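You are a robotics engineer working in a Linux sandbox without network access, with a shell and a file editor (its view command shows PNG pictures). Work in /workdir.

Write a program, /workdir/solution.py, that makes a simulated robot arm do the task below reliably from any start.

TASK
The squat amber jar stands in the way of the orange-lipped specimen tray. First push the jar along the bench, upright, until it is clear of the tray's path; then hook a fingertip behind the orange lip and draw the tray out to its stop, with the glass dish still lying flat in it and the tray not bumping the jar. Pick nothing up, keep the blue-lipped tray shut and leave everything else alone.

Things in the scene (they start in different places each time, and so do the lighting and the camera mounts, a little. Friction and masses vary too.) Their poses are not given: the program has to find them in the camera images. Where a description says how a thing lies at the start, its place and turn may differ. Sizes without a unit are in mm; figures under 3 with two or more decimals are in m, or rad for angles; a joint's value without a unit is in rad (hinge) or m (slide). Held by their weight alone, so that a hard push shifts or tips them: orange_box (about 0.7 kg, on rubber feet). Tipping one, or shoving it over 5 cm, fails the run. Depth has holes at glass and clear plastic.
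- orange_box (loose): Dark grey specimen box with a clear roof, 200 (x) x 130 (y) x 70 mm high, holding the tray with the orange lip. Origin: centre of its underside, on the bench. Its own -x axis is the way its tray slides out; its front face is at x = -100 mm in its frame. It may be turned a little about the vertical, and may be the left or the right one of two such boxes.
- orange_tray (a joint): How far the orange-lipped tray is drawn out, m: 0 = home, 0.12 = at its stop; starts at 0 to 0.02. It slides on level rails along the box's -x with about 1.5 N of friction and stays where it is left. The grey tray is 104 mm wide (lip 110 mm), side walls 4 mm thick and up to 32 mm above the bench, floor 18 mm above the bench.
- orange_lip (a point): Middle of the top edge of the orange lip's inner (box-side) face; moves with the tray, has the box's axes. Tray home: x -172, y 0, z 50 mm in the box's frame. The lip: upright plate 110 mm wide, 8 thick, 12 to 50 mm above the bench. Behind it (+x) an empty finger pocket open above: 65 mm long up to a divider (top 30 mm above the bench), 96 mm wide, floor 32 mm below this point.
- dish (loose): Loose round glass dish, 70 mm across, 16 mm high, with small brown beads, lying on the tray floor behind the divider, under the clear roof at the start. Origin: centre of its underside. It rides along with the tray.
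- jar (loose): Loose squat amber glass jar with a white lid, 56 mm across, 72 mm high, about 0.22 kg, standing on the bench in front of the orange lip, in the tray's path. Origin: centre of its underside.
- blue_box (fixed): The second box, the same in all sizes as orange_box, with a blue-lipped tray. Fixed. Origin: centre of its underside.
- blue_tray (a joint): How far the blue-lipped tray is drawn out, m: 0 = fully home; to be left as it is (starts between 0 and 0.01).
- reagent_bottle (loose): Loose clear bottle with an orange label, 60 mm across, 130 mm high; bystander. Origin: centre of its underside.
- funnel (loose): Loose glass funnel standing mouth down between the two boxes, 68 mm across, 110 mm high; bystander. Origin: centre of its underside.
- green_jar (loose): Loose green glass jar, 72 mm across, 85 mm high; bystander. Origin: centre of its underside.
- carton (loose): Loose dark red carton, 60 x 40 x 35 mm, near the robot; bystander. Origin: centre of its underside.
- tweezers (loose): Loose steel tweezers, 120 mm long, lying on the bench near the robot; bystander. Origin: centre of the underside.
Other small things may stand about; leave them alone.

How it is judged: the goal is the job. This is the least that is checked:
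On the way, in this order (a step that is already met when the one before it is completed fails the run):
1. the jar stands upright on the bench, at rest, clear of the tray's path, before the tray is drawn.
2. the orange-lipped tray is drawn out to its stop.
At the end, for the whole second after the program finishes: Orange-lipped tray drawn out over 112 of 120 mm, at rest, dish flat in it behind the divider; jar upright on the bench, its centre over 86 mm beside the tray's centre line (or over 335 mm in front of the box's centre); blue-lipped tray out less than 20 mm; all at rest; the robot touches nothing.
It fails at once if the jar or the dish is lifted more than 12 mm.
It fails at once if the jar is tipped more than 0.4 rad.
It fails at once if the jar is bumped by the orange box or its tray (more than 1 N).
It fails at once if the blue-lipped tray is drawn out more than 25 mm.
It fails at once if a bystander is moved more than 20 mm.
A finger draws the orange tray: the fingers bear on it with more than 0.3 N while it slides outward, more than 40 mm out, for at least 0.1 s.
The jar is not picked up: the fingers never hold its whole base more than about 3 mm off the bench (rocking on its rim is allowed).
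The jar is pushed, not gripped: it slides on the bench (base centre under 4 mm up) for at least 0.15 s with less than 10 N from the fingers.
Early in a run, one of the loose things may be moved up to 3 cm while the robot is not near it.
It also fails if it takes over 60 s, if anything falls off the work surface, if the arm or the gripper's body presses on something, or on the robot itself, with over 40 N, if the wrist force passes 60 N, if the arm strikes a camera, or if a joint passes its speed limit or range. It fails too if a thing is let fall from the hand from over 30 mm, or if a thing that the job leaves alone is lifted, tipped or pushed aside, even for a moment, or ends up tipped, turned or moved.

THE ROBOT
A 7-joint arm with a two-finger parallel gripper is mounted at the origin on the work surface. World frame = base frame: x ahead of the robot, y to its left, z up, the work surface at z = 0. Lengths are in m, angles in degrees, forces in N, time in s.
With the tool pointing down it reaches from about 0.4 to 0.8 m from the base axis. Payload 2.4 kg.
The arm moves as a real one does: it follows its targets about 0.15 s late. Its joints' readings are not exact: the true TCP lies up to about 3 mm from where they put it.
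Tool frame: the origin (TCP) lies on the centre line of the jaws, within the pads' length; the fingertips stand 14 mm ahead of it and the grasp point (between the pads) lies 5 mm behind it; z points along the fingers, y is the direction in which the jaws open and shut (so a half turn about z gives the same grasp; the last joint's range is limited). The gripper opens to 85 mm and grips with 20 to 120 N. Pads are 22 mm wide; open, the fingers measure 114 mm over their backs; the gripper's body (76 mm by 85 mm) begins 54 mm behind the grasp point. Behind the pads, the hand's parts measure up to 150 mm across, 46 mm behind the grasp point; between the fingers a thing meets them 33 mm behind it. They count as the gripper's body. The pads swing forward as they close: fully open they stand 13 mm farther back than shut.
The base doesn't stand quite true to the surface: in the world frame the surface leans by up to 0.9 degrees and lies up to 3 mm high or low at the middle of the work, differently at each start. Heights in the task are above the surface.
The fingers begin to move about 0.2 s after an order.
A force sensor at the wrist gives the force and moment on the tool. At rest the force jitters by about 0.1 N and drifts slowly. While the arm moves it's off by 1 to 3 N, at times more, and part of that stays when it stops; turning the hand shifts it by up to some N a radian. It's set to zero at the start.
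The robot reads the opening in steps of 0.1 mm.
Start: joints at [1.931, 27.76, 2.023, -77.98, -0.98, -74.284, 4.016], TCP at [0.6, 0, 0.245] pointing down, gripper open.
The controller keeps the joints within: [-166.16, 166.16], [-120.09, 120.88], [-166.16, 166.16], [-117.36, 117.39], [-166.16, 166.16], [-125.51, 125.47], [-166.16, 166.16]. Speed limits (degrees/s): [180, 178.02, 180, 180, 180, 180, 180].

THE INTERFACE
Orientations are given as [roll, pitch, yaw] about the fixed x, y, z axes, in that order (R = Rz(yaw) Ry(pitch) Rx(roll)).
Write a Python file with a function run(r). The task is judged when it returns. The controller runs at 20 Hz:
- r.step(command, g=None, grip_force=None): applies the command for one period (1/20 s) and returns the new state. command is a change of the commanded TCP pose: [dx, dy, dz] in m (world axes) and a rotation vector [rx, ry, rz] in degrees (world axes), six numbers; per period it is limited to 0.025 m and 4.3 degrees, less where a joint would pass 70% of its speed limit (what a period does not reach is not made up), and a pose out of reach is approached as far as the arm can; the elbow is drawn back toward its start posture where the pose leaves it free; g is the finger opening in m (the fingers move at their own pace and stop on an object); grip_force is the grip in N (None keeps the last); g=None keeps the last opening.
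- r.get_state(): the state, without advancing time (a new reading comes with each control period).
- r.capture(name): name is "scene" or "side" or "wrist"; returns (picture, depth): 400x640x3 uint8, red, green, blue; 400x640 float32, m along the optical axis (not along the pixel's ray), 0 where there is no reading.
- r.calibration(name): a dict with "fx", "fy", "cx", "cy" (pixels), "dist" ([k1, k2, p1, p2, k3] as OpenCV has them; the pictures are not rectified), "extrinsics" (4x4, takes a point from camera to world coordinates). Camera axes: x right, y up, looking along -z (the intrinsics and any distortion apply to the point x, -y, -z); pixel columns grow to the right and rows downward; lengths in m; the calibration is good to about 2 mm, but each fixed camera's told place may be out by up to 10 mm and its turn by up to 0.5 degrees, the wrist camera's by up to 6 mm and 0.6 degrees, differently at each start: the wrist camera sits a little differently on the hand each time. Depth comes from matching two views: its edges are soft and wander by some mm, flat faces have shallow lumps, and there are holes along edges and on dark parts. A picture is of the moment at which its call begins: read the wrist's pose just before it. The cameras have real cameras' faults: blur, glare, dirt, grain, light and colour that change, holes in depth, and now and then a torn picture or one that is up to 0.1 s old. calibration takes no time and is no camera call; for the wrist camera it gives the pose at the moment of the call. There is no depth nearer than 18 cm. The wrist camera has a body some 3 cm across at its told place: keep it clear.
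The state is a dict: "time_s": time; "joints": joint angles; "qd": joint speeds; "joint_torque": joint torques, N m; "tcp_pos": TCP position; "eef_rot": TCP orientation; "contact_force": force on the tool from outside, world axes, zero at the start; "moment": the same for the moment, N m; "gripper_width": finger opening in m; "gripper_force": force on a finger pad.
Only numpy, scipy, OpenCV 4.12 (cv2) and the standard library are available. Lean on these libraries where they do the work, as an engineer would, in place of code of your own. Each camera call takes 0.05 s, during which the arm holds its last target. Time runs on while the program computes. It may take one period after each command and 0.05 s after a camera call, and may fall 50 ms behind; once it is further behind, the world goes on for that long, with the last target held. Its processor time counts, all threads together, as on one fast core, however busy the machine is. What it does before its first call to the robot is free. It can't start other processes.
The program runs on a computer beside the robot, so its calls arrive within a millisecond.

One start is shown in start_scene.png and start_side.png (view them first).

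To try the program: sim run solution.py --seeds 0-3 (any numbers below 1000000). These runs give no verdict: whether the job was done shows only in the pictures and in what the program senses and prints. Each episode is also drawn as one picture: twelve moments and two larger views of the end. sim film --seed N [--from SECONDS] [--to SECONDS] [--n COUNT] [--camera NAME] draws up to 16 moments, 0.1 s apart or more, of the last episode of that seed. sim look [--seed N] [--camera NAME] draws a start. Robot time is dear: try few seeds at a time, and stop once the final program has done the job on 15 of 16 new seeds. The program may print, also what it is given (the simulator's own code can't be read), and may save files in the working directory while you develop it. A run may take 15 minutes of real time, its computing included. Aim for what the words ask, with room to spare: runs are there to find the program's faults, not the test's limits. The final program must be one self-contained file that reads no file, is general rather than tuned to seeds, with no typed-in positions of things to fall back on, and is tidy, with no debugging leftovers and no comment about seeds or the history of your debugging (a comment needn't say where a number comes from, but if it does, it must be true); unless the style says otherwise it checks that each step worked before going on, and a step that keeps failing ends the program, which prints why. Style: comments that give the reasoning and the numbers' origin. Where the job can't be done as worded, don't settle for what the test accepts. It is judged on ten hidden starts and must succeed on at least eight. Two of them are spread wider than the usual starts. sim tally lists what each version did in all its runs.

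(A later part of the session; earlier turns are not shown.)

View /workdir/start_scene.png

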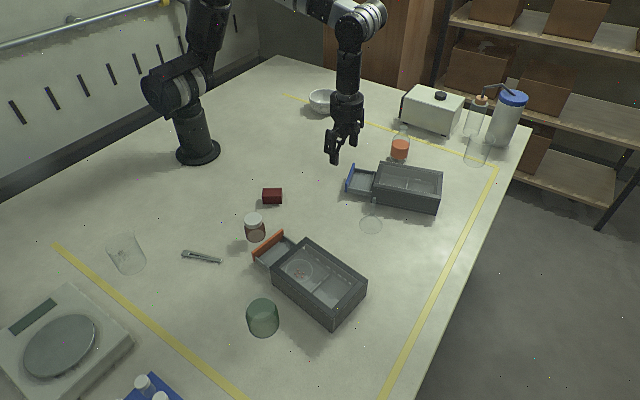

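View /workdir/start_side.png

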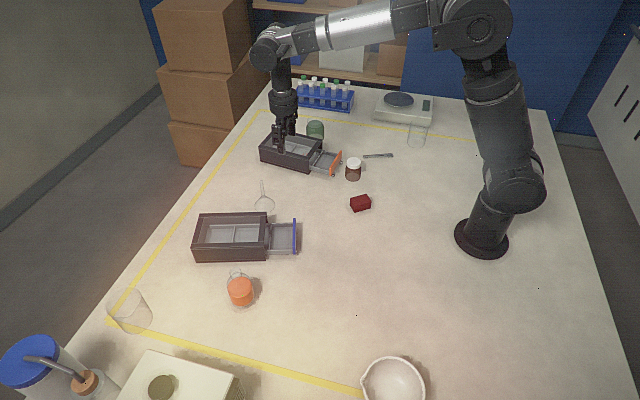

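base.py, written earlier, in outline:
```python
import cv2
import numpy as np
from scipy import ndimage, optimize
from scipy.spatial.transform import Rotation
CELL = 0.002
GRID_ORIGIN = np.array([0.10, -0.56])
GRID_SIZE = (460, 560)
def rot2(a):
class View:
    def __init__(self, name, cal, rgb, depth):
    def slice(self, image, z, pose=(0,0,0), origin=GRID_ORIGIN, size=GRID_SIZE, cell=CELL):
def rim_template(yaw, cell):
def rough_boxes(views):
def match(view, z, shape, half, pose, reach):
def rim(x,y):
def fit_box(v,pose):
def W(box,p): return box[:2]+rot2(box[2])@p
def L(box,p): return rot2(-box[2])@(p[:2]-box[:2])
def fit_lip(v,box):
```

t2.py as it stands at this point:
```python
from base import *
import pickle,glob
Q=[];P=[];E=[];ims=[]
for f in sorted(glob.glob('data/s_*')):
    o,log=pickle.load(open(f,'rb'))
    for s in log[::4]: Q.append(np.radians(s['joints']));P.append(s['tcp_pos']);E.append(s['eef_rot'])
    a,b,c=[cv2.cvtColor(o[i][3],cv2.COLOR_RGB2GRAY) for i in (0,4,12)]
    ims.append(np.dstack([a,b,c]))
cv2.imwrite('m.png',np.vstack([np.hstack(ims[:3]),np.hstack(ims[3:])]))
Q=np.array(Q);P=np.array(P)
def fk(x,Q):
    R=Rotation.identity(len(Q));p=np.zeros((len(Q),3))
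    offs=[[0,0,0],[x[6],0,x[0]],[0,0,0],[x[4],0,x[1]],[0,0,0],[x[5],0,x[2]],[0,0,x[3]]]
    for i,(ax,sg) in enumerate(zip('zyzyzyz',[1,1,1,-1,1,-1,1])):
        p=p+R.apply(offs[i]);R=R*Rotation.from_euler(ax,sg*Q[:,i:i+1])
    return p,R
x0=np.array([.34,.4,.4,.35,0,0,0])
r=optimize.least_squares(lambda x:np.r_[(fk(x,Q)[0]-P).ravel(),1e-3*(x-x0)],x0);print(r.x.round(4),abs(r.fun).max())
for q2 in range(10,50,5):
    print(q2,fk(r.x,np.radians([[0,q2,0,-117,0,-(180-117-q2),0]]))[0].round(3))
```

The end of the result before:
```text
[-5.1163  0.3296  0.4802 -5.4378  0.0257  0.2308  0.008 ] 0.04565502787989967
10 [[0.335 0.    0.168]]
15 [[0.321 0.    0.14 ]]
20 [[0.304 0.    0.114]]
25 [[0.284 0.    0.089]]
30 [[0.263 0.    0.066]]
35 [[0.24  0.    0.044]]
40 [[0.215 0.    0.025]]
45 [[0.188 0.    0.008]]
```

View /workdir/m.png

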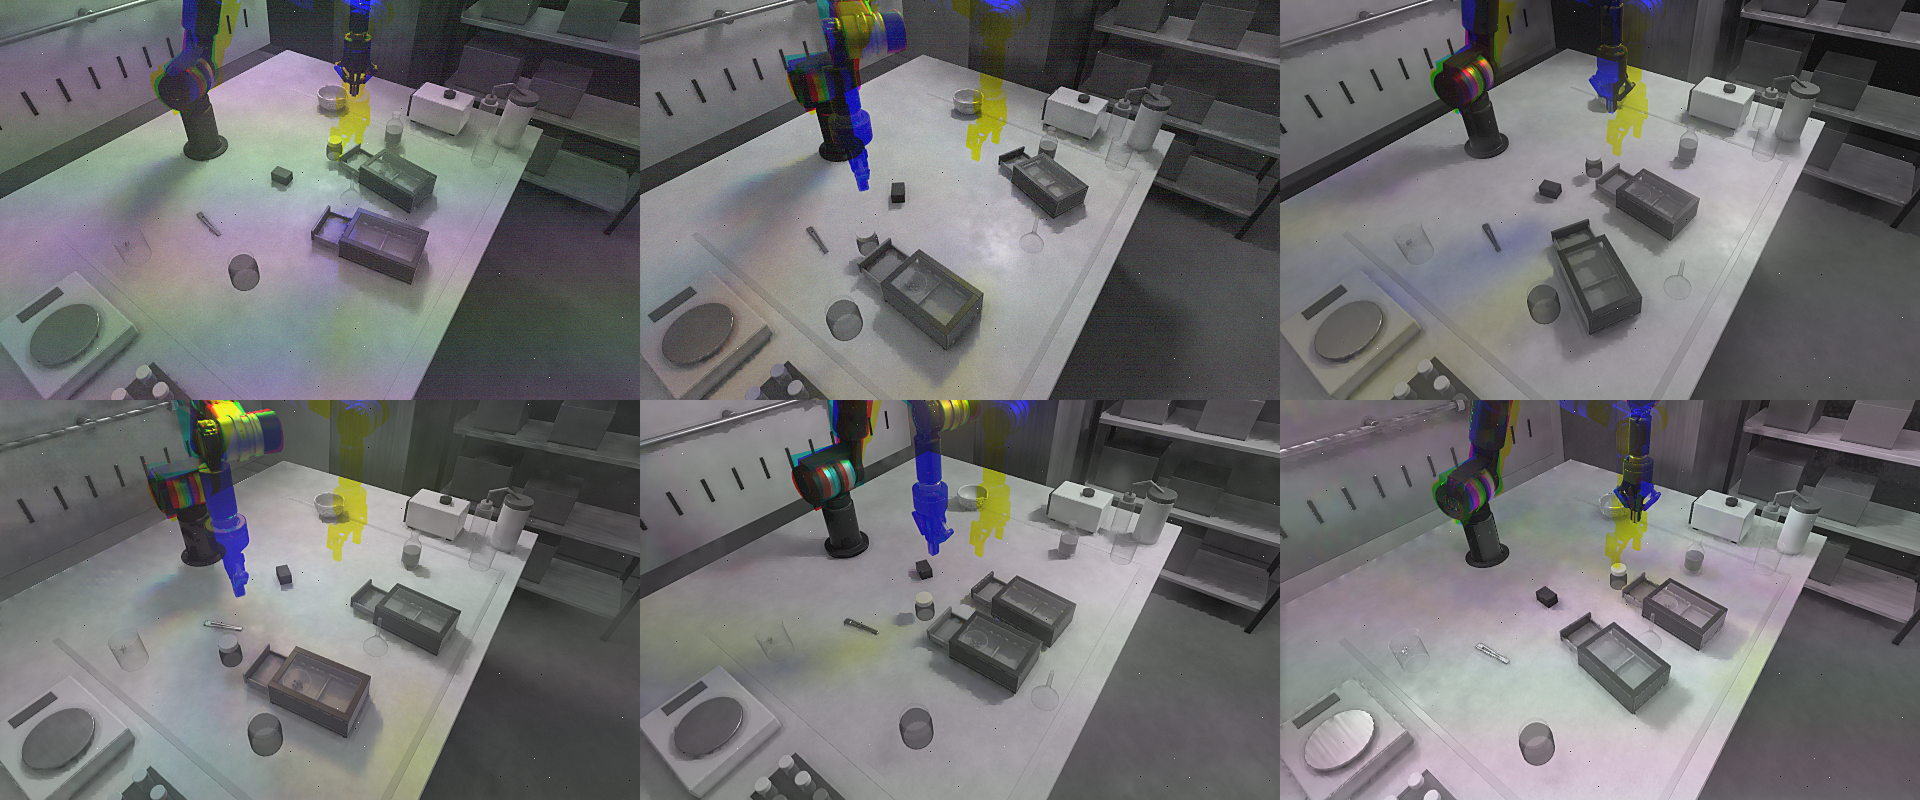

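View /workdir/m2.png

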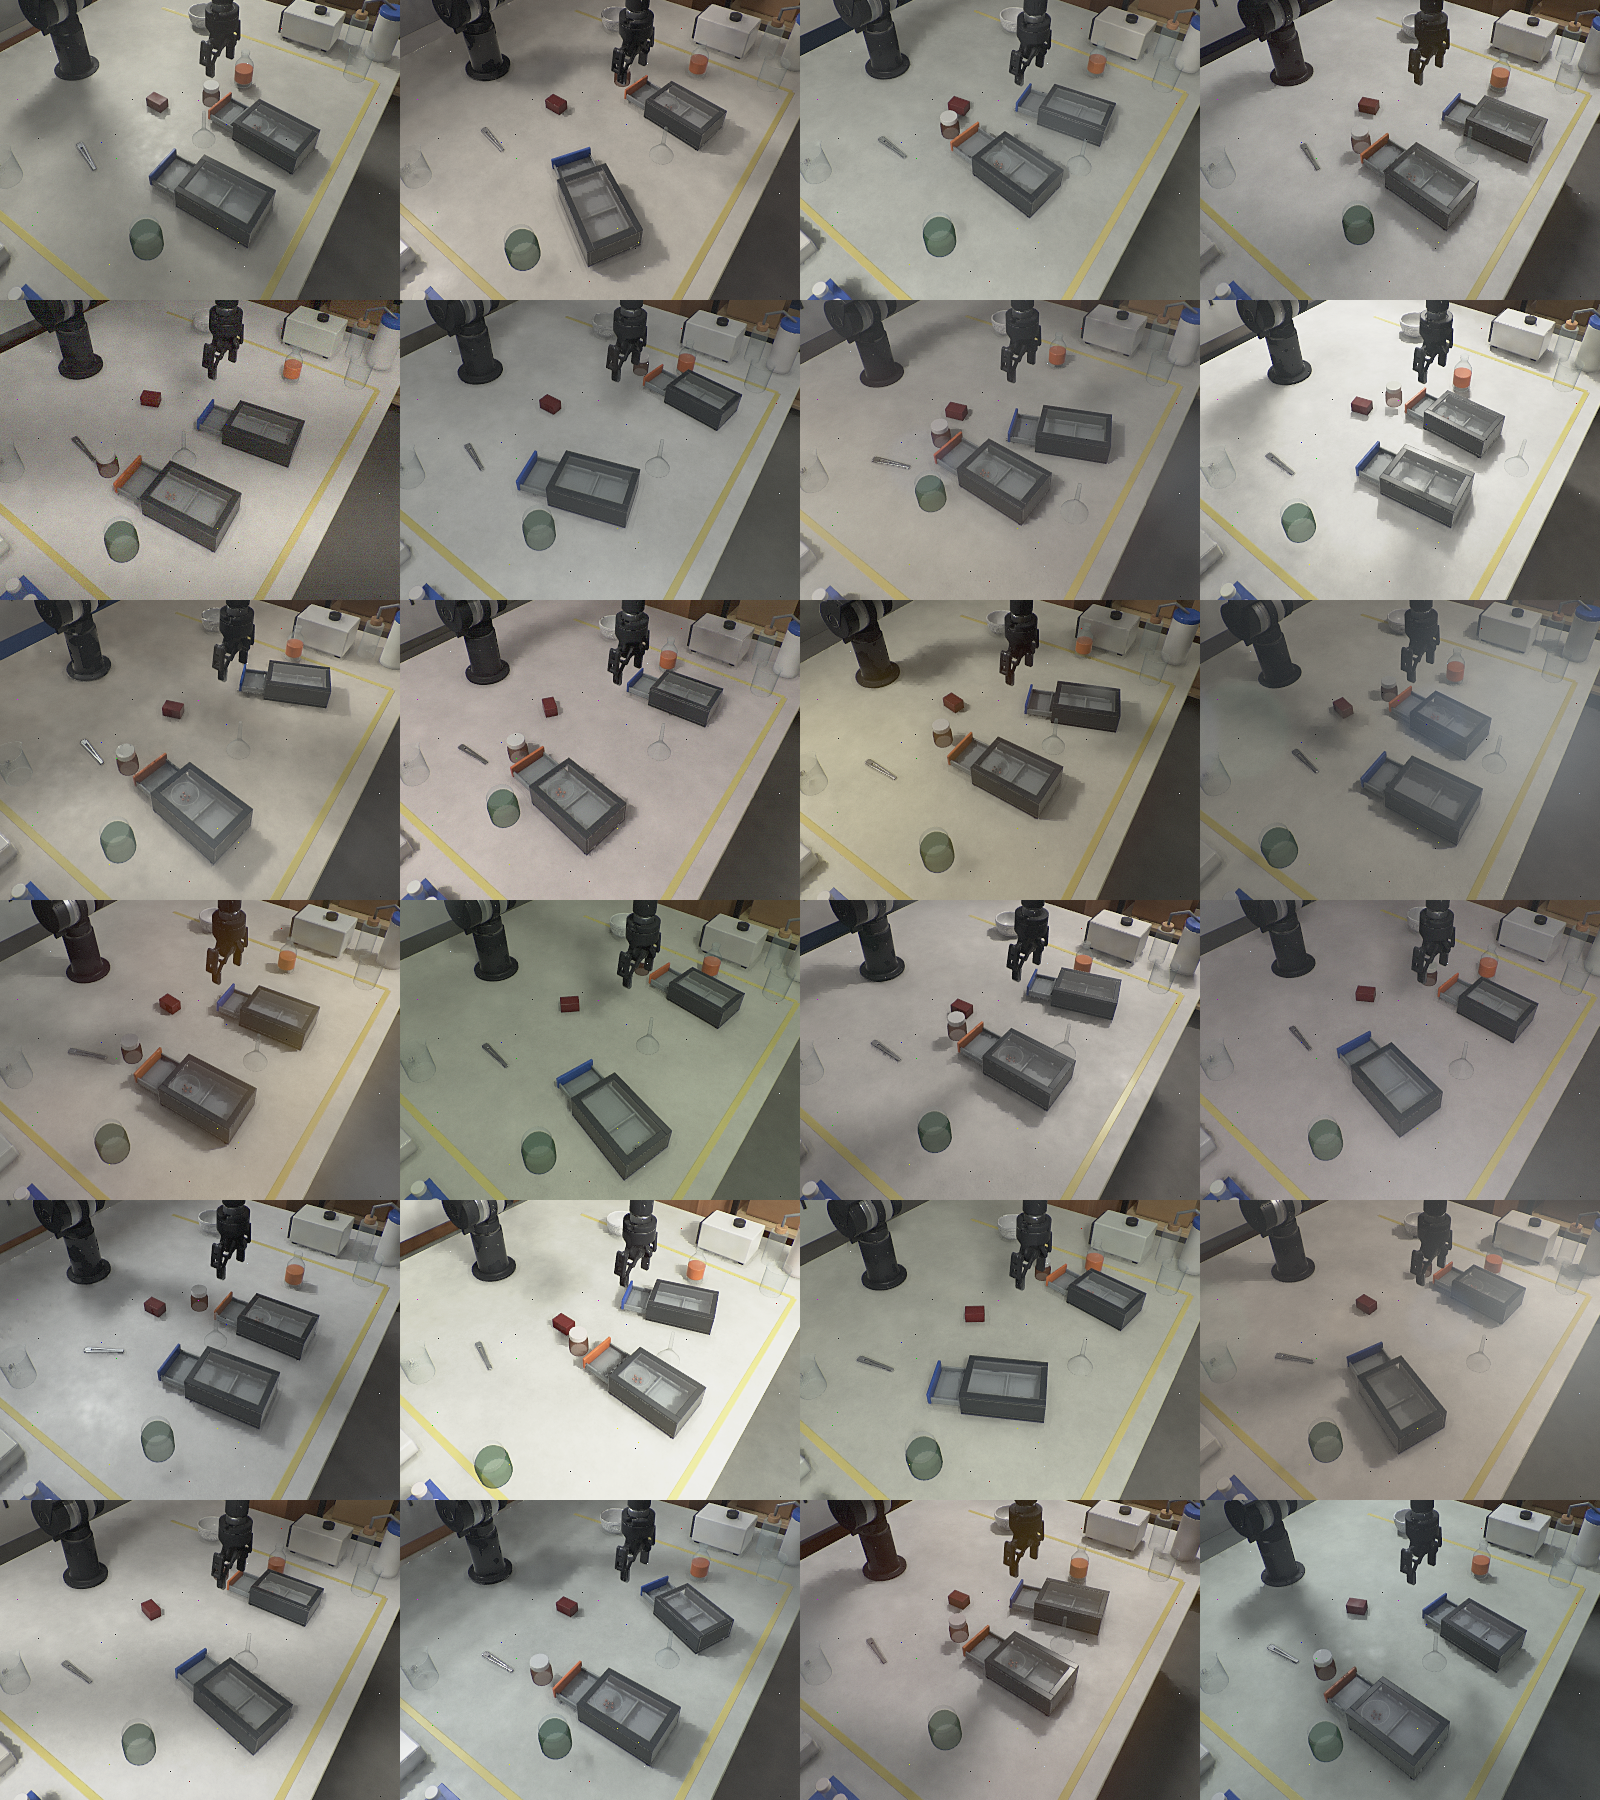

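```bash
cd /workdir; cat > t2.py <<'E'
from base import *
import pickle,glob,itertools
Q=[];P=[];E=[]
for f in sorted(glob.glob('data/s_*')):
    o,log=pickle.load(open(f,'rb'))
    for s in log[::4]: Q.append(np.radians(s['joints']));P.append(s['tcp_pos']);E.append(s['eef_rot'])
Q=np.array(Q);P=np.array(P)
def fk(x,Q,sg):
    R=Rotation.identity(len(Q));p=np.zeros((len(Q),3))
    for i,ax in enumerate('zyzyzy'):
        R=R*Rotation.from_euler(ax,sg[i]*Q[:,i:i+1]);p=p+R.apply(x[3*i:3*i+3])
    return p
x0=np.array([0,0,.3, 0,0,.2, 0,0,.2, 0,0,.2, 0,0,.2, 0,0,.35])
for a,b in itertools.product((1,-1),repeat=2):
    sg=[1,1,a,-1,b,-1]
    r=optimize.least_squares(lambda x:np.r_[(fk(x,Q,sg)-P).ravel(),1e-2*(x-x0)],x0);print(sg,r.x.round(3),abs(r.fun).max())
    if a==b==1:
      for q2 in range(0,40,5): print(q2,fk(r.x,np.radians([[0,q2,0,-117,0,-(180-117-q2),0]]),sg).round(3))
E
python3 t2.py
```

```text
[1, 1, 1, -1, 1, -1] [-0.     0.038  0.285  0.     0.038  0.22  -0.    -0.032  0.22   0.
 -0.032  0.203 -0.    -0.023  0.203 -0.    -0.023  0.317] 0.00038220306031325007
0 [[ 0.362 -0.034  0.223]]
5 [[ 0.383 -0.034  0.19 ]]
10 [[ 0.401 -0.034  0.156]]
15 [[ 0.416 -0.034  0.12 ]]
20 [[ 0.428 -0.034  0.083]]
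25 [[ 0.436 -0.034  0.046]]
30 [[ 0.441 -0.034  0.007]]
35 [[ 0.443 -0.034 -0.031]]
[1, 1, 1, -1, -1, -1] [ 0.044  0.038  0.033 -0.052  0.038  0.22   0.052 -0.076  0.22   0.169
 -0.076  0.206 -0.173  0.021  0.206  0.05   0.021  0.07 ] 0.0028046272630714757
[1, 1, -1, -1, 1, -1] [ 0.049 -0.083  0.082  0.97  -0.083  0.244 -0.975  0.092  0.244 -0.322
  0.092  0.204  0.095 -0.027  0.204  0.129 -0.027  0.377] 0.013230652753105532
[1, 1, -1, -1, -1, -1] [ 0.153 -0.083 -0.006  0.853 -0.083  0.244 -0.855  0.051  0.244  0.636
  0.051  0.219 -0.867  0.015  0.219  0.266  0.015  0.284] 0.012842405842025229
```

```bash
cd /workdir; cat > solution.py <<'E'
"""Push the amber jar out of the orange tray's path, then draw the tray out.

1. The fixed cameras find the two boxes roughly and tell orange from blue.
2. The wrist camera measures box, lip and jar from two poses half a turn apart.
   Its mounting error turns with the hand, so it cancels in the mean.
3. Straight pushes are tried on a height map of the bench; the roomiest is made.
4. The shut fingers go into the pocket and pull until the stop is felt.
Each step is checked with the wrist camera before the next begins.

Units are m, rad, N and s. A box pose is (x, y, yaw). A hand pose is
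(x, y, z, yaw, lean_x, lean_y): the fingertips' place, the turn about the
vertical, and the angle by which the wrist leans away toward world x and y.
"""
import itertools
from dataclasses import dataclass

import cv2
import numpy as np
from scipy import ndimage, optimize
from scipy.spatial.transform import Rotation

# ---- Sizes from the task description ----
BOX_HALF = (0.100, 0.065)
BOX_HEIGHT = 0.070
LIP_X = -0.172                # inner face, tray home, in the box's frame
LIP_HALF = (0.004, 0.055)
LIP_HEIGHT = 0.050
WALL_HEIGHT = 0.032
TRAVEL = 0.120
JAR_RADIUS = 0.028
JAR_HEIGHT = 0.072
GLASS_HEIGHT = 0.130          # the bottle, the tallest bystander
PERIOD = 0.05
TIP_AHEAD = 0.014             # fingertips ahead of the TCP
PAD_HALF = 0.011

# ---- Measured in wrist depth pictures ----
RIM_WIDTH = 0.016             # the opaque frame round a box's clear roof
LID_RADIUS = 0.026

# ---- From a fit of link lengths to joint and TCP readings ----
SHOULDER = np.array([0.0, 0.0, 0.285])
WRIST_TO_TIP = 0.331
MIN_WRIST_REACH = 0.462       # the elbow meets its limit at 0.444; this spares about 3 degrees

# ---- Choices; heights are of the fingertips above the bench ----
SURVEY_HEIGHT = 0.29          # box, jar and their surroundings fit in the picture
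HOVER_HEIGHT = 0.16           # clears the bottle, and the lid is beyond the 18 cm depth limit
PUSH_HEIGHT = 0.015           # the jar tips only if friction > radius / contact height, about 1.5
HOOK_HEIGHT = 0.034           # midway between the pocket's floor (18 mm) and the lip's top (50)
PUSH_GAP = 0.016              # two pad edges form a groove that keeps the round jar centred
PUSH_STANDOFF = 0.012         # room between fingers and jar on the way down and up
CLEAR_BESIDE = 0.096          # jar and lip would touch at 55 + 28 = 83 mm
DRAWN = 0.115                 # the stop, less twice the 2.5 mm by which views disagree
BUMP_FORCE = 8.0              # above sliding friction (about 2 N) plus the sensor's 3 N error
STOP_FORCE = 3.0              # rise at the stop; less than half the box's 7 N weight
ATTEMPTS = 3


class Failure(Exception):
    """A step cannot be completed; the text says why."""


def rot2(angle):
    return np.array([[np.cos(angle), -np.sin(angle)], [np.sin(angle), np.cos(angle)]])


def to_world(box, xy):
    return box[:2] + np.asarray(xy) @ rot2(box[2]).T


def to_box(box, xy):
    return (np.asarray(xy) - box[:2]) @ rot2(box[2])


# ---------------------------------------------------------------- motion

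def orientation(pose):
    return Rotation.from_rotvec([-pose[5], pose[4], 0]) * Rotation.from_euler("xyz", [np.pi, 0, pose[3]])


def reachable(pose):
    """The pose, leaned away from the base just enough to keep the elbow off its limit.

    An upright hand cannot come nearer than 0.44 m at bench level, and the drawn
    lip often lies nearer than that.
    """
    outward = pose[:2] / np.linalg.norm(pose[:2])

    def spare(extra):
        lean = pose[4:] + extra * outward
        angle = np.hypot(*lean)
        axis = np.append(lean * np.sinc(angle / np.pi), np.cos(angle))
        return np.linalg.norm(pose[:3] + WRIST_TO_TIP * axis - SHOULDER) - MIN_WRIST_REACH

    if spare(0.0) >= 0:
        return pose
    most = np.radians(45)
    extra = optimize.brentq(spare, 0.0, most, xtol=1e-5) if spare(most) > 0 else most
    return np.append(pose[:4], pose[4:] + extra * outward)


class Arm:
    """Straight moves of the fingertips, with optional force limits."""

    def __init__(self, robot):
        self.robot = robot
        self.state = robot.get_state()
        self.opening = 0.0
        self.adopt_reading()
        tip = self.tcp + self.rotation.apply([0, 0, TIP_AHEAD])
        self.pose = np.r_[tip, np.radians(self.state["eef_rot"][2]), 0, 0]

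    @property
    def force(self):
        return np.array(self.state["contact_force"])

    def adopt_reading(self):
        self.tcp = np.array(self.state["tcp_pos"])
        self.rotation = Rotation.from_euler("xyz", self.state["eef_rot"], degrees=True)

    def step(self, pose):
        rotation = orientation(reachable(pose))
        tcp = pose[:3] - rotation.apply([0, 0, TIP_AHEAD])
        turn = (rotation * self.rotation.inv()).as_rotvec(degrees=True)
        self.state = self.robot.step(np.r_[tcp - self.tcp, turn], g=self.opening, grip_force=20)
        self.pose, self.tcp, self.rotation = pose, tcp, rotation

    def move(self, goal, speed=0.25, force_limit=np.inf):
        """Go to goal at the given mean speed. False if a change of force cut the move short."""
        start, force_before = self.pose, self.force
        change = goal - start
        # The cosine profile peaks at 1.57 times its mean, so 0.9 rad/s stays
        # under the controller's 4.3 degrees a period.
        seconds = max(np.linalg.norm(change[:3]) / speed, np.linalg.norm(change[3:]) / 0.9, 0.3)
        for phase in np.linspace(0, np.pi, int(np.ceil(seconds / PERIOD)) + 1)[1:]:
            self.step(start + change * (1 - np.cos(phase)) / 2)
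            if np.linalg.norm(self.force - force_before) > force_limit:
                return False
        return True

    def shift(self, xy=(0, 0), z=0.0, **limits):
        return self.move(self.pose + np.r_[xy, z, 0, 0, 0], **limits)

    def wait(self, seconds):
        for _ in range(round(seconds / PERIOD)):
            self.step(self.pose)

    def arrive(self, goal):
        """Move through free air and come to rest, making up any motion the controller dropped."""
        self.move(goal)
        for _ in range(ATTEMPTS):
            self.wait(0.35)  # 0.15 s of lag, and a picture may be 0.1 s old
            reading = Rotation.from_euler("xyz", self.state["eef_rot"], degrees=True)
            if (np.linalg.norm(self.tcp - self.state["tcp_pos"]) < 0.0025
                    and (reading * self.rotation.inv()).magnitude() < np.radians(1.5)):
                return
            self.adopt_reading()
        raise Failure(f"the arm does not reach {goal[:3].round(3)}")


# ---------------------------------------------------------------- perception

class View:
    """One camera's picture, with every pixel's height above the bench.

    The bench plane is fitted in each view, which takes the camera's errors of
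    height and tilt out of the heights.
    """

    def __init__(self, robot, name):
        cal = robot.calibration(name)
        # Glare holes and grain change from frame to frame, so merge three.
        pictures, depths = zip(*(robot.capture(name) for _ in range(3)))
        self.rgb = np.mean(pictures, axis=0, dtype=np.float32)
        depth = np.sum(depths, axis=0) / np.maximum(np.count_nonzero(depths, axis=0), 1)

        self.K = np.array([[cal["fx"], 0, cal["cx"]], [0, cal["fy"], cal["cy"]], [0, 0, 1]])
        self.dist = np.array(cal["dist"], float)
        extrinsics = np.array(cal["extrinsics"], float)
        self.axes = extrinsics[:3, :3] * [1, -1, -1]  # OpenCV's camera axes
        self.eye = extrinsics[:3, 3]
        pixels = np.indices(depth.shape, np.float32)[::-1].reshape(2, -1).T.copy()
        rays = cv2.undistortPoints(pixels[:, None], self.K, self.dist).reshape(*depth.shape, 2)
        points = np.dstack([rays * depth[..., None], depth]) @ self.axes.T + self.eye

        self.plane = fit_bench(points[::4, ::4][depth[::4, ::4] > 0])
        self.xy = points[..., :2]
        height = points[..., 2] - self.xy @ self.plane[:2] - self.plane[2]
        self.height = np.where(depth > 0, height, np.nan).astype(np.float32)

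    def correct(self, error):
        """Take a known horizontal error out of the camera's place."""
        self.eye[:2] -= error
        self.xy -= error

    def level(self, image, z, frame, corner, size, cell):
        """The image as it falls on a grid z above the bench; NaN out of sight.

        The grid has size = (columns, rows) and begins at corner, in the frame (x, y, yaw).
        """
        xy = np.c_[cell * rot2(frame[2]), to_world(frame, corner)]
        grid_to_ray = np.vstack([xy, self.plane[:2] @ xy + [0, 0, self.plane[2] + z]])
        grid_to_ray[:, 2] -= self.eye
        homography = np.linalg.inv(self.axes.T @ grid_to_ray)
        maps = cv2.initUndistortRectifyMap(self.K, self.dist, homography, np.eye(3), size, cv2.CV_32FC1)
        return cv2.remap(image, *maps, cv2.INTER_NEAREST, borderValue=(np.nan,) * 4)


def fit_bench(points):
    """(a, b, c) of the bench z = a x + b y + c, from the low points within the arm's reach."""
    points = points[(np.hypot(points[:, 0], points[:, 1]) < 0.9) & (points[:, 0] > 0.2) & (abs(points[:, 2]) < 0.04)]
    if len(points) < 200:
        raise Failure("a camera does not see the bench")
    terms = np.c_[points[:, :2], np.ones(len(points))]
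    plane = np.array([0, 0, np.median(points[:, 2])])
    for band in (0.020, 0.012, 0.008, 0.005, 0.004):
        near = abs(points[:, 2] - terms @ plane) < band
        plane = np.linalg.lstsq(terms[near], points[near, 2], rcond=None)[0]
    return plane


def outside_box(x, y):
    """How far a point in a box's frame lies outside its outline (negative inside)."""
    return np.maximum(abs(x) - BOX_HALF[0], abs(y) - BOX_HALF[1])


def on_rim(x, y):
    return abs(outside_box(x, y) + RIM_WIDTH / 2) <= RIM_WIDTH / 2


def lip_warmth(views, box):
    """Positive for an orange lip, negative for a blue one.

    Red minus blue is compared with its median round the lip, so that the colour
    of the light drops out.
    """
    warmth = []
    for view in views:
        rgb = view.level(view.rgb, LIP_HEIGHT - 0.005, box, (-0.21, -0.06), (30, 60), 0.002)
        tint = (rgb[..., 0] - rgb[..., 2]) / (rgb.sum(axis=-1) + 30)  # + 30 calms dark pixels
        if np.isfinite(tint).any():
            low, middle, high = np.nanpercentile(tint, [5, 50, 95])
            warmth.append(low + high - 2 * middle)
    return np.mean(warmth) if warmth else 0.0


def find_boxes(robot):
    """Rough poses (orange, blue) of the two best matches to a box's rim in the fixed cameras."""
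    cell, corner, size = 0.004, np.array([0.2, -0.6]), (210, 300)  # all the bench within reach
    yaws = np.radians(np.arange(-60, 61, 4))                       # the trays face the robot
    offsets = np.dstack(np.meshgrid(*[np.arange(-35, 36) * cell] * 2))
    templates = []
    for yaw in yaws:
        x, y = np.moveaxis(offsets @ rot2(yaw), -1, 0)
        rim = on_rim(x, y)
        # Readings on the clear roof or just outside count against a match, or any solid top would do.
        templates.append(np.where(rim, 1.0, -0.3 * (outside_box(x, y) < 0.012)) / rim.sum())

    for _ in range(ATTEMPTS):
        views = fixed_views(robot)
        heights = [v.level(v.height, BOX_HEIGHT, np.zeros(3), corner, size, cell) for v in views]
        tops = np.mean(abs(np.array(heights) - BOX_HEIGHT) < 0.012, axis=0, dtype=np.float32)
        tops = cv2.GaussianBlur(tops, (0, 0), 1)
        scores = np.array([cv2.filter2D(tops, -1, t, borderType=cv2.BORDER_CONSTANT) for t in templates])
        best, boxes = scores.max(axis=0), []
        for _ in range(2):
            column, row = cv2.minMaxLoc(best)[3]
            boxes.append(np.r_[corner + cell * np.array([column, row]), yaws[scores[:, row, column].argmax()]])
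            cv2.circle(best, (column, row), int(2 * BOX_HALF[1] / cell), 0, -1)  # boxes cannot overlap
        blue, orange = sorted(boxes, key=lambda box: lip_warmth(views, box))
        if lip_warmth(views, orange) > 0.04:  # an orange lip reads about 0.2, bare bench 0
            return orange, blue
    raise Failure("no box with an orange lip is in sight")


def fixed_views(robot):
    return [View(robot, "scene"), View(robot, "side")]


def match_top(view, z, shape, half, guess, reach):
    """Slide a flat top of known shape and height round the pose guess; returns (score, pose).

    A reading at that height counts +1, a ray that passes below it -1 and a hole
    0, so a partly hidden top is still placed right. The score is the mean over the shape.
    """
    cell = 0.001
    half, reach = np.rint(np.array([half, reach]) / cell).astype(int)
    y, x = np.mgrid[-half[1]:half[1] + 1, -half[0]:half[0] + 1] * cell
    template = shape(x, y).astype(np.float32)
    span = half + reach
    height = view.level(view.height, z, guess, -span * cell, tuple((2 * span + 1).tolist()), cell)
    evidence = (abs(height - z) < 0.008).astype(np.float32) - (height < z - 0.008)
    evidence = cv2.GaussianBlur(evidence, (0, 0), 1.5)
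    _, score, _, peak = cv2.minMaxLoc(cv2.matchTemplate(evidence, template / template.sum(), cv2.TM_CCORR))
    return score, np.r_[to_world(guess, (peak - reach) * cell), guess[2]]


def fit_box(view, box):
    """(score, pose) of the box near a guess. The first pass allows for a 3 cm displacement."""
    for turns, reach in ((np.arange(-10, 11, 2), 0.045), (np.arange(-1.5, 1.6, 0.25), 0.005)):
        matches = [match_top(view, BOX_HEIGHT, on_rim, BOX_HALF, box + [0, 0, turn], (reach, reach))
                   for turn in np.radians(turns)]
        score, box = max(matches, key=lambda match: match[0])
    return score, box


@dataclass
class Sighting:
    box: np.ndarray   # the orange box's pose
    drawn: float      # how far its tray is out
    jar: np.ndarray   # the jar's centre (x, y)

    @property
    def lip(self):
        return to_world(self.box, [LIP_X - self.drawn, 0])

    @property
    def jar_beside(self):
        return abs(to_box(self.box, self.jar)[1])


def measure(view, box, jar=None):
    """Box, tray and jar in a wrist view, or None if one of them is not seen.

    The jar's glass gives no depth, so it is found by its lid; a level lid at full
    height also shows that it stands upright. Without a guess, the tray's path is searched.
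    """
    box_score, box = fit_box(view, box)
    home = LIP_X - LIP_HALF[0]
    midway = np.r_[to_world(box, [home - TRAVEL / 2, 0]), box[2]]
    lip_score, lip = match_top(view, LIP_HEIGHT, lambda x, y: np.ones_like(x), LIP_HALF,
                               midway, (TRAVEL / 2 + 0.01, 0.006))
    jar_score, lid = match_top(view, JAR_HEIGHT, lambda x, y: np.hypot(x, y) <= LID_RADIUS, [LID_RADIUS] * 2,
                               midway if jar is None else np.r_[jar, box[2]], (0.09, 0.09))
    # A partly framed rim scores 0.25 or more, the lip about 0.5 and the lid about 0.8.
    if box_score < 0.15 or lip_score < 0.2 or jar_score < 0.3:
        return None
    return Sighting(box, home - to_box(box, lip[:2])[0], lid[:2])


# ---------------------------------------------------------------- obstacles

MAP_CELL = 0.003
MAP_CORNER = np.array([-0.51, -0.33])  # in the box's frame: all that hand and jar can come near
MAP_SIZE = (180, 220)


def disc(diameter):
    return cv2.getStructuringElement(cv2.MORPH_ELLIPSE, (int(diameter / MAP_CELL) | 1,) * 2)


def bare_bench(view, box):
    """Map cells in which the view sees the bench (the fixed cameras' lumps stay under 1 cm)."""
    return abs(view.level(view.height, 0.0, box, MAP_CORNER, MAP_SIZE, MAP_CELL)) < 0.01


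def something_moved(before, after, box):
    """Whether bench that both fixed cameras saw is now covered for both.

    The cameras face each other, so the raised arm hides different patches from each.
    """
    covered = np.all([bare_bench(v, box) for v in before] + [~bare_bench(v, box) for v in after], axis=0)
    return ndimage.binary_opening(covered, disc(0.015)).any()


def distance_to_box(points, box, drawn):
    """Distance from world points (..., 3) to a box with its tray and lip."""
    x, y = np.moveaxis(to_box(box, points[..., :2]), -1, 0)
    lip = LIP_X - drawn
    blocks = [(-BOX_HALF[0], BOX_HALF[0], BOX_HALF[1], BOX_HEIGHT),
              (lip, 0.0, LIP_HALF[1], WALL_HEIGHT),
              (lip - 2 * LIP_HALF[0], lip, LIP_HALF[1], LIP_HEIGHT)]
    gaps = [[np.maximum(front - x, x - back), abs(y) - half, points[..., 2] - top]
            for front, back, half, top in blocks]
    return np.linalg.norm(np.maximum(gaps, 0), axis=1).min(axis=0)


class Bystanders:
    """Distance to everything on the bench but the orange box and the jar."""

    def __init__(self, wrist, fixed, seen, blue):
        self.box, self.blue = seen.box, blue
        cells = to_world(self.box, MAP_CORNER + MAP_CELL * np.dstack(np.meshgrid(*map(np.arange, MAP_SIZE))))
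        ground = np.dstack([cells, np.zeros(cells.shape[:2])])
        # The margins cover soft depth edges.
        own = ((distance_to_box(ground, seen.box, seen.drawn) < 0.012)
               | (np.linalg.norm(cells - seen.jar, axis=-1) < JAR_RADIUS + 0.010))
        tops = np.max([self.solid_tops(view) for view in wrist], axis=0)

        # Glass gives no depth: a patch that no camera sees is taken for the tallest glass.
        unseen = ~np.any([bare_bench(view, self.box) for view in wrist + fixed], axis=0)
        unseen &= ~own & (tops == 0) & (distance_to_box(ground, blue, 0.0) > 0.012)
        glass = ndimage.binary_dilation(ndimage.binary_opening(unseen, disc(0.021)))
        self.heights = np.where(glass, GLASS_HEIGHT, ndimage.grey_opening(tops * ~own, size=2))

        levels = np.arange(0, GLASS_HEIGHT + 0.06, MAP_CELL)
        self.field = ndimage.distance_transform_edt(levels[:, None, None] >= self.heights, sampling=MAP_CELL)

    def solid_tops(self, view):
        """Highest reading in each cell. 2.5 mm is over the wrist depth's noise and under the tweezers."""
        height = cv2.medianBlur(np.nan_to_num(view.height), 5)
        raised = (height > 0.0025) & (abs(view.height - height) < 0.005)
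        cell = np.rint((to_box(self.box, view.xy[raised]) - MAP_CORNER) / MAP_CELL).astype(int)
        inside = np.all((cell >= 0) & (cell < MAP_SIZE), axis=1)
        tops = np.zeros(MAP_SIZE[::-1], np.float32)
        np.maximum.at(tops, (cell[inside, 1], cell[inside, 0]), height[raised][inside])
        return tops

    def distance(self, points):
        """For points (n, 3) given as world x, y and height above the bench."""
        index = np.c_[to_box(self.box, points[:, :2]) - MAP_CORNER, points[:, 2]] / MAP_CELL
        mapped = ndimage.map_coordinates(self.field, index.T[::-1], order=1, mode="nearest")
        return np.minimum(mapped, distance_to_box(points, self.blue, 0.01))


# ---------------------------------------------------------------- planning the push

def hand_spheres():
    """Centres (tool axes, from the fingertips) and radii of spheres that stand for the hand."""
    pad = PUSH_GAP / 2
    quarter = [(0.005, pad + 0.005, 0.006, 0.007),   # x, y, distance behind the tips, radius
               (0.005, pad + 0.006, 0.018, 0.008),
               (0.005, pad + 0.007, 0.031, 0.008),   # a finger is (114 - 85) / 2 mm thick
               (0.008, pad + 0.014, 0.042, 0.009),
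               (0.010, pad + 0.024, 0.052, 0.009),   # its knuckle stands (150 - 85) / 2 mm out
               (0.008, 0.045, 0.072, 0.012),         # the linkage
               (0.008, 0.055, 0.095, 0.014),
               (0.020, 0.024, 0.091, 0.020),         # the 76 x 85 mm body
               (0.020, 0.024, 0.125, 0.020)]
    spheres = [(i * x, j * y, -back, radius) for x, y, back, radius in quarter for i in (-1, 1) for j in (-1, 1)]
    spheres.append((0.081, -0.019, -0.143, 0.025))   # the camera, where its calibration puts it
    spheres = np.array(spheres)
    return spheres[:, :3], spheres[:, 3]


@dataclass
class Push:
    start: np.ndarray       # hand poses, with z above the bench
    end: np.ndarray
    direction: np.ndarray
    target: np.ndarray      # where the jar should come to rest


def push_clearances(push, seen, bystanders):
    """Least room of (hand, jar) to the bystanders, and of (hand, jar) to the orange box."""
    centres, radii = hand_spheres()
    above = np.r_[0, 0, 0.09, 0, 0, 0]
    poses = np.vstack([np.linspace(push.start + above, push.start, 3, endpoint=False),
                       np.linspace(push.start, push.end, 10),
                       np.linspace(push.end + above, push.end, 3, endpoint=False)])
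    hand = np.vstack([pose[:3] + orientation(reachable(pose)).apply(centres) for pose in poses])
    jar = np.c_[np.linspace(seen.jar, push.target, 20), np.zeros(20)]
    bodies = [(hand, np.tile(radii, len(poses))), (jar, JAR_RADIUS)]
    return (np.array([np.min(bystanders.distance(p) - r) for p, r in bodies]),
            np.array([np.min(distance_to_box(p, seen.box, seen.drawn) - r) for p, r in bodies]))


def plan_push(seen, bystanders):
    """The straight push, to either side, that leaves the most room.

    The hand leans back so that only the fingertips meet the jar, low down.
    """
    offset = to_box(seen.box, seen.jar)[1]
    bearing = np.arctan2(seen.jar[1], seen.jar[0])
    options = []
    for side, slant, lean, beside in itertools.product(
            (1, -1), np.radians([-20, -10, 0, 10, 20, 30, 45]), np.radians([15, 25]), (0.120, 0.105)):
        heading = seen.box[2] + side * (np.pi / 2 + slant)  # a positive slant leads away from the lip
        direction = rot2(heading)[:, 0]
        target = seen.jar + direction * (beside - side * offset) / np.cos(slant)
        # The jar rests on the two pads' leading inner edges.
        contact = np.sqrt(JAR_RADIUS ** 2 - (PUSH_GAP / 2) ** 2) + PAD_HALF * np.cos(lean)
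        # The camera leads, where the lean raises it, unless the last joint would near its 166 degrees.
        yaw = heading if abs(heading - bearing) < np.radians(130) else heading - side * np.pi
        rest = np.r_[PUSH_HEIGHT, yaw, -lean * direction]
        push = Push(np.r_[seen.jar - (contact + PUSH_STANDOFF) * direction, rest],
                    np.r_[target - contact * direction, rest], direction, target)

        to_others, to_orange = push_clearances(push, seen, bystanders)
        if min(*to_others, *to_orange) > 0:
            # Room counts most while it is scarce; the box is known better than the map.
            # The small terms settle roomy cases: far aside, a slight slant, little lean.
            cost = np.exp(-to_others / 0.008).sum() + np.exp(-to_orange / 0.005).sum()
            cost += 3 * (0.120 - beside) + 0.05 * abs(slant - np.radians(10)) + 0.1 * lean
            options.append((cost + 0.3 * np.linalg.norm(target - seen.jar), push, min(*to_others, *to_orange)))
    if not options:
        return None
    _, push, room = min(options, key=lambda option: option[0])
    print(f"planned a push of {1000 * np.linalg.norm(push.target - seen.jar):.0f} mm with {1000 * room:.0f} mm of room")
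    return push


# ---------------------------------------------------------------- the job

class Job:
    def __init__(self, robot):
        self.robot = robot
        self.arm = Arm(robot)
        self.box, self.blue = find_boxes(robot)
        self.bench = np.zeros(3)         # plane z = a x + b y + c; refined by the survey
        self.mount_error = np.zeros(2)   # of the wrist camera, with the hand at yaw 0

    def pose(self, xy, height, yaw, lean=(0, 0)):
        return np.r_[xy, self.bench @ np.r_[xy, 1] + height, yaw, lean]

    def withdraw(self, xy):
        """Break contact sideways first, so that the pads drag nothing up with them."""
        self.arm.shift(xy, speed=0.04)
        self.arm.shift(z=HOVER_HEIGHT - self.arm.pose[2], speed=0.15)

    def look(self, pose, jar=None):
        """Measure from the given hand pose; returns (sighting, view)."""
        self.arm.arrive(pose)
        for _ in range(ATTEMPTS):
            view = View(self.robot, "wrist")
            view.correct(rot2(pose[3]) @ self.mount_error)
            seen = measure(view, self.box, jar)
            if seen:
                return seen, view
            # Glare and dirt on the lens fall elsewhere from a little to the side.
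            self.arm.arrive(self.arm.pose + np.r_[0.025 * rot2(self.box[2])[:, 0], 0.015, 0, 0, 0])
        raise Failure("the wrist camera cannot find the box, its lip and the upright jar")

    def overview(self, side):
        """Hand pose that lays the picture's long side along the tray's path and favours one side of it."""
        return self.pose(to_world(self.box, [-0.19, 0.03 * side]), SURVEY_HEIGHT, self.box[2] + side * np.pi / 2)

    def nearer_side(self):
        return 1 if self.arm.pose[3] > self.box[2] else -1

    def survey(self):
        """Measure from both sides; returns (sighting, bystanders, fixed views), or None if the views disagree."""
        side = self.nearer_side()
        first, first_view = self.look(self.overview(side))
        fixed = fixed_views(self.robot)
        second, second_view = self.look(self.overview(-side))
        by_jar, by_lip = (second.jar - first.jar) / 2, (second.lip - first.lip) / 2
        if np.linalg.norm(by_jar - by_lip) > 0.004:  # a mounting error shifts both alike
            self.box = second.box
            return None

        error = (by_jar + by_lip) / 2
        first_view.correct(-error)
        second_view.correct(error)
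        self.mount_error += error @ rot2(self.arm.pose[3])
        self.bench = (first_view.plane + second_view.plane) / 2
        self.box = (first.box + second.box) / 2
        seen = Sighting(self.box, (first.drawn + second.drawn) / 2, (first.jar + second.jar) / 2)
        for view in fixed:  # the box ties the fixed cameras to the wrist camera
            view.correct(fit_box(view, self.box)[1][:2] - self.box[:2])
        blue = max((fit_box(view, self.blue) for view in fixed), key=lambda match: match[0])[1]
        return seen, Bystanders([first_view, second_view], fixed, seen, blue), fixed

    def prepare_push(self):
        """Survey and plan; then, from just above the jar, make sure that nothing was moved meanwhile."""
        for _ in range(ATTEMPTS):
            surveyed = self.survey()
            trouble = "the two wrist views disagree"
            if surveyed:
                seen, bystanders, fixed = surveyed
                push = plan_push(seen, bystanders)
                trouble = "there is no room to push the jar aside"
                if push:
                    yaw = push.start[3]
                    behind = seen.jar - 0.025 * rot2(yaw)[:, 0]  # or the fingers would hide the lid
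                    now, _ = self.look(self.pose(behind, HOVER_HEIGHT, yaw), seen.jar)
                    shift = max(np.linalg.norm(now.jar - seen.jar), np.linalg.norm(now.lip - seen.lip))
                    if shift < 0.006 and not something_moved(fixed, fixed_views(self.robot), self.box):
                        return push, bystanders
                    trouble = "something has moved since the survey"
            print(trouble)
        raise Failure(trouble)

    def make_push(self, push):
        arm, yaw, lean = self.arm, push.start[3], push.start[4:]
        arm.opening = PUSH_GAP
        arm.arrive(self.pose(push.start[:2], HOVER_HEIGHT, yaw, lean))
        if arm.move(self.pose(push.start[:2], PUSH_HEIGHT, yaw, lean), 0.07, BUMP_FORCE):
            arm.wait(0.2)
            if not arm.move(self.pose(push.end[:2], PUSH_HEIGHT, yaw, lean), 0.035, BUMP_FORCE):
                print("the push met resistance")
            arm.wait(0.2)
            self.withdraw(-PUSH_STANDOFF * push.direction)
        else:
            print("the fingers met something on the way down to the jar")
            self.withdraw((0, 0))
        arm.opening = 0.0

    def inspect(self, jar):
        """Look at tray and jar together, with the least turn of the hand."""
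        side = self.nearer_side()
        # The fingers hide what lies behind them, so they stand back from the farther of the two.
        across = min(side * to_box(self.box, jar)[1], 0.02) * side
        pose = self.overview(side)
        pose[:2] = to_world(self.box, [-0.19, across])
        return self.look(pose, jar)[0]

    def clear_jar(self):
        push, bystanders = self.prepare_push()
        for _ in range(ATTEMPTS):
            self.make_push(push)
            ahead = JAR_RADIUS + PAD_HALF + PUSH_STANDOFF
            seen = self.inspect(self.arm.pose[:2] + ahead * push.direction)
            print(f"the jar stands {1000 * seen.jar_beside:.0f} mm beside the tray's centre line")
            if seen.jar_beside > CLEAR_BESIDE:
                return seen
            push = plan_push(seen, bystanders)
            if not push:
                raise Failure("there is no room to push the jar any farther")
        raise Failure("the jar is still in the tray's path")

    def pull(self, seen):
        """Hook the shut fingers behind the lip and draw the tray out until the stop is felt."""
        arm, yaw = self.arm, seen.box[2]
        inward = rot2(yaw)[:, 0]

        def hook(x, height=HOOK_HEIGHT):
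            # The lean makes the tips, not the knuckles, bear on the lip.
            return self.pose(to_world(seen.box, [x, 0]), height, yaw, np.radians(8) * inward)

        entry = LIP_X - seen.drawn + PAD_HALF + 0.015  # 15 mm from the lip, 28 from the divider
        arm.arrive(hook(entry, HOVER_HEIGHT))
        if not arm.move(hook(entry), 0.07, BUMP_FORCE):
            print("the fingers met something on the way into the pocket")
            self.withdraw((0, 0))
            return
        arm.wait(0.2)

        # The stop lies within this margin of where the cameras put it. That stretch is crept at
        # 8 mm/s: the dish gets no jolt, and the arm's lag overruns the stop by only about 1 mm.
        margin, stride = 0.010, 0.008 * PERIOD
        if arm.move(hook(LIP_X - TRAVEL + PAD_HALF + margin), 0.04, BUMP_FORCE):
            drag = []
            for _ in range(round(2 * margin / stride)):
                arm.step(arm.pose - np.r_[stride * inward, 0, 0, 0, 0])
                drag.append(arm.force @ inward)
                if drag[-1] - np.median(drag) > STOP_FORCE:
                    break
        else:
            print("the tray met resistance before its stop")
        self.withdraw(0.012 * inward)

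    def draw_tray(self, seen):
        for _ in range(ATTEMPTS):
            self.pull(seen)
            seen = self.inspect(seen.jar)
            print(f"the tray is out {1000 * seen.drawn:.0f} mm")
            if seen.drawn > DRAWN:
                return
        raise Failure("the tray does not come out to its stop")


def run(r):
    try:
        job = Job(r)
        job.draw_tray(job.clear_jar())
        print("done")
    except Failure as failure:
        print(f"stopped: {failure}")
E
cat > dbg_tail.py <<'E'

import pickle
_run=run; _LOG=dict(steps=[],caps=[],plans=[],seen=[])
_m=measure
def measure(view,box,jar=None):
    s=_m(view,box,jar)
    t=_LOG['steps'][-1]['time_s']
    if s: print('  t=%.1f box'%t,(s.box[:2]*1e3).round(1),round(np.degrees(s.box[2]),2),'drawn %.0f'%(s.drawn*1e3),'jar',(s.jar*1e3).round(1),(to_box(s.box,s.jar)*1e3).round())
    else: print('  t=%.1f NOT SEEN'%t)
    return s
_p=plan_push
def plan_push(seen,by):
    p=_p(seen,by)
    _LOG['plans'].append((vars(seen),by.heights,by.blue,p and vars(p)))
    if p: print('  target',(to_box(seen.box,p.target)*1e3).round(),'yaw %.0f lean %.0f'%(np.degrees(p.start[3]),np.degrees(np.hypot(*p.start[4:]))),(np.array(push_clearances(p,seen,by))*1e3).round().tolist())
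    return p
class _R:
    def __init__(s,r): s.r=r; s.get_state=r.get_state; s.calibration=r.calibration
    def step(s,*a,**k):
        st=s.r.step(*a,**k); _LOG['steps'].append(st); return st
    def capture(s,n):
        c=s.r.calibration(n); p,d=s.r.capture(n); _LOG['caps'].append((n,c,p,d)); return p,d
def run(r):
    try: _run(_R(r))
    finally:
        q=np.array([s['joints'] for s in _LOG['steps']]); print('  max|q|',abs(q).max(0).round())
        b=_LOG['plans'][0][0]['box'] if _LOG['plans'] else np.random.rand(2)
        f='data/r_%d_%d.pkl'%(b[0]*1e3,b[1]*1e3); print('  ',f); pickle.dump(_LOG,open(f,'wb'))
E
cat solution.py dbg_tail.py > dbg.py; df -h . | tail -1; sim run dbg.py --seeds 0-2
```

```text
/dev/vda        252G  2.6G   79G   4% /
seed 0: stopped at 27.76 s: the program stopped with an error, or used up its computing time (27.76 s, 0.66 s of it while the program computed)
  peaks (forces smoothed over 0.04 s; joint_speed as a share of its limit): {'wrist_N': 2.3, 'joint_speed': 0.43}
  printed:
    Traceback (most recent call last):
      File "/workdir/dbg.py", line 684, in run
        try: _run(_R(r))
             ~~~~^^^^^^^
      File "/workdir/dbg.py", line 657, in run
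        job.draw_tray(job.clear_jar())
        ~~~~~~~~~~~~~^^^^^^^^^^^^^^^^^
      File "/workdir/dbg.py", line 646, in draw_tray
        self.pull(seen)
        ~~~~~~~~~^^^^^^
      File "/workdir/dbg.py", line 637, in pull
        drag.append(arm.force @ inward)
                    ~~~~~~~~~~^~~~~~~~
    ValueError: matmul: Input operand 1 has a mismatch in its core dimension 0, with gufunc signature (n?,k),(k,m?)->(n?,m?) (size 2 is different from 3)
      t=2.3 box [659.4 203.5] -8.5 drawn 18 jar [409.8 224.6] [-250.  -16.]
      t=6.6 box [659.1 208.6] -8.0 drawn 17 jar [411.3 227.2] [-248.  -16.]
    planned a push of 123 mm with 7 mm of room
      target [-228.  105.] yaw 72 lean 15 [[9.0, 11.0], [7.0, 10.0]]
      t=11.0 box [659.1 205. ] -8.5 drawn 17 jar [409.7 227.1] [-250.  -15.]
      t=20.7 box [660.  203.9] -8.25 drawn 19 jar [448.6 338.1] [-228.  103.]
    the jar stands 103 mm beside the tray's centre line
      max|q| [ 38.  39.  16. 113.  18.  79. 123.]
       data/r_659_206.pkl
seed 1: stopped at 25.59 s: the program stopped with an error, or used up its computing time (25.59 s, 0.59 s of it while the program computed)
  peaks (forces smoothed over 0.04 s; joint_speed as a share of its limit): {'wrist_N': 2.75, 'joint_speed': 0.41}
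  printed:
    Traceback (most recent call last):
      File "/workdir/dbg.py", line 684, in run
        try: _run(_R(r))
             ~~~~^^^^^^^
      File "/workdir/dbg.py", line 657, in run
        job.draw_tray(job.clear_jar())
        ~~~~~~~~~~~~~^^^^^^^^^^^^^^^^^
      File "/workdir/dbg.py", line 646, in draw_tray
        self.pull(seen)
        ~~~~~~~~~^^^^^^
      File "/workdir/dbg.py", line 637, in pull
        drag.append(arm.force @ inward)
                    ~~~~~~~~~~^~~~~~~~
    ValueError: matmul: Input operand 1 has a mismatch in its core dimension 0, with gufunc signature (n?,k),(k,m?)->(n?,m?) (size 2 is different from 3)
      t=2.3 box [ 691.6 -249. ] 7.75 drawn -1 jar [ 438.5 -287.5] [-256.   -4.]
      t=6.6 box [ 685.3 -255. ] 8.0 drawn 2 jar [ 428.7 -290. ] [-259.    1.]
    planned a push of 123 mm with 10 mm of room
      target [-236.  120.] yaw 88 lean 15 [[10.0, 11.0], [27.0, 38.0]]
      t=8.3 box [ 688.5 -252. ] 7.62 drawn 0 jar [ 432.3 -286.9] [-258.   -1.]
      t=18.1 box [ 689.5 -251.9] 7.88 drawn 1 jar [ 440.9 -168.6] [-235.  117.]
    the jar stands 117 mm beside the tray's centre line
      max|q| [ 46.  45.  15. 104.  14.  82. 133.]
       data/r_688_-251.pkl
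seed 2: stopped at 27.39 s: the program stopped with an error, or used up its computing time (27.39 s, 0.79 s of it while the program computed)
  peaks (forces smoothed over 0.04 s; joint_speed as a share of its limit): {'wrist_N': 2.34, 'joint_speed': 0.41}
  printed:
    Traceback (most recent call last):
      File "/workdir/dbg.py", line 684, in run
        try: _run(_R(r))
             ~~~~^^^^^^^
      File "/workdir/dbg.py", line 657, in run
        job.draw_tray(job.clear_jar())
        ~~~~~~~~~~~~~^^^^^^^^^^^^^^^^^
      File "/workdir/dbg.py", line 646, in draw_tray
        self.pull(seen)
        ~~~~~~~~~^^^^^^
      File "/workdir/dbg.py", line 637, in pull
        drag.append(arm.force @ inward)
                    ~~~~~~~~~~^~~~~~~~
    ValueError: matmul: Input operand 1 has a mismatch in its core dimension 0, with gufunc signature (n?,k),(k,m?)->(n?,m?) (size 2 is different from 3)
      t=2.3 box [670.8  52.6] -7.5 drawn 13 jar [418.   93.9] [-256.    8.]
      t=6.7 box [668.   61.1] -7.75 drawn 13 jar [415.8  99.4] [-255.    4.]
    planned a push of 105 mm with 6 mm of room
      target [-219.  105.] yaw 62 lean 15 [[10.0, 6.0], [7.0, 14.0]]
      t=11.0 box [666.1  55.3] -8.37 drawn 10 jar [415.1  97.9] [-254.    6.]
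      t=20.3 box [670.4  56.7] -7.12 drawn 14 jar [466.1 188.4] [-219.  105.]
    the jar stands 105 mm beside the tray's centre line
      max|q| [ 23.  37.  14. 114.  17.  77. 107.]
       data/r_669_56.pkl
seed 0 drawn, picture: /workdir/pics/film_10_0.png
seed 1 drawn, picture: /workdir/pics/film_10_1.png
seed 2 drawn, picture: /workdir/pics/film_10_2.png
3 run
```

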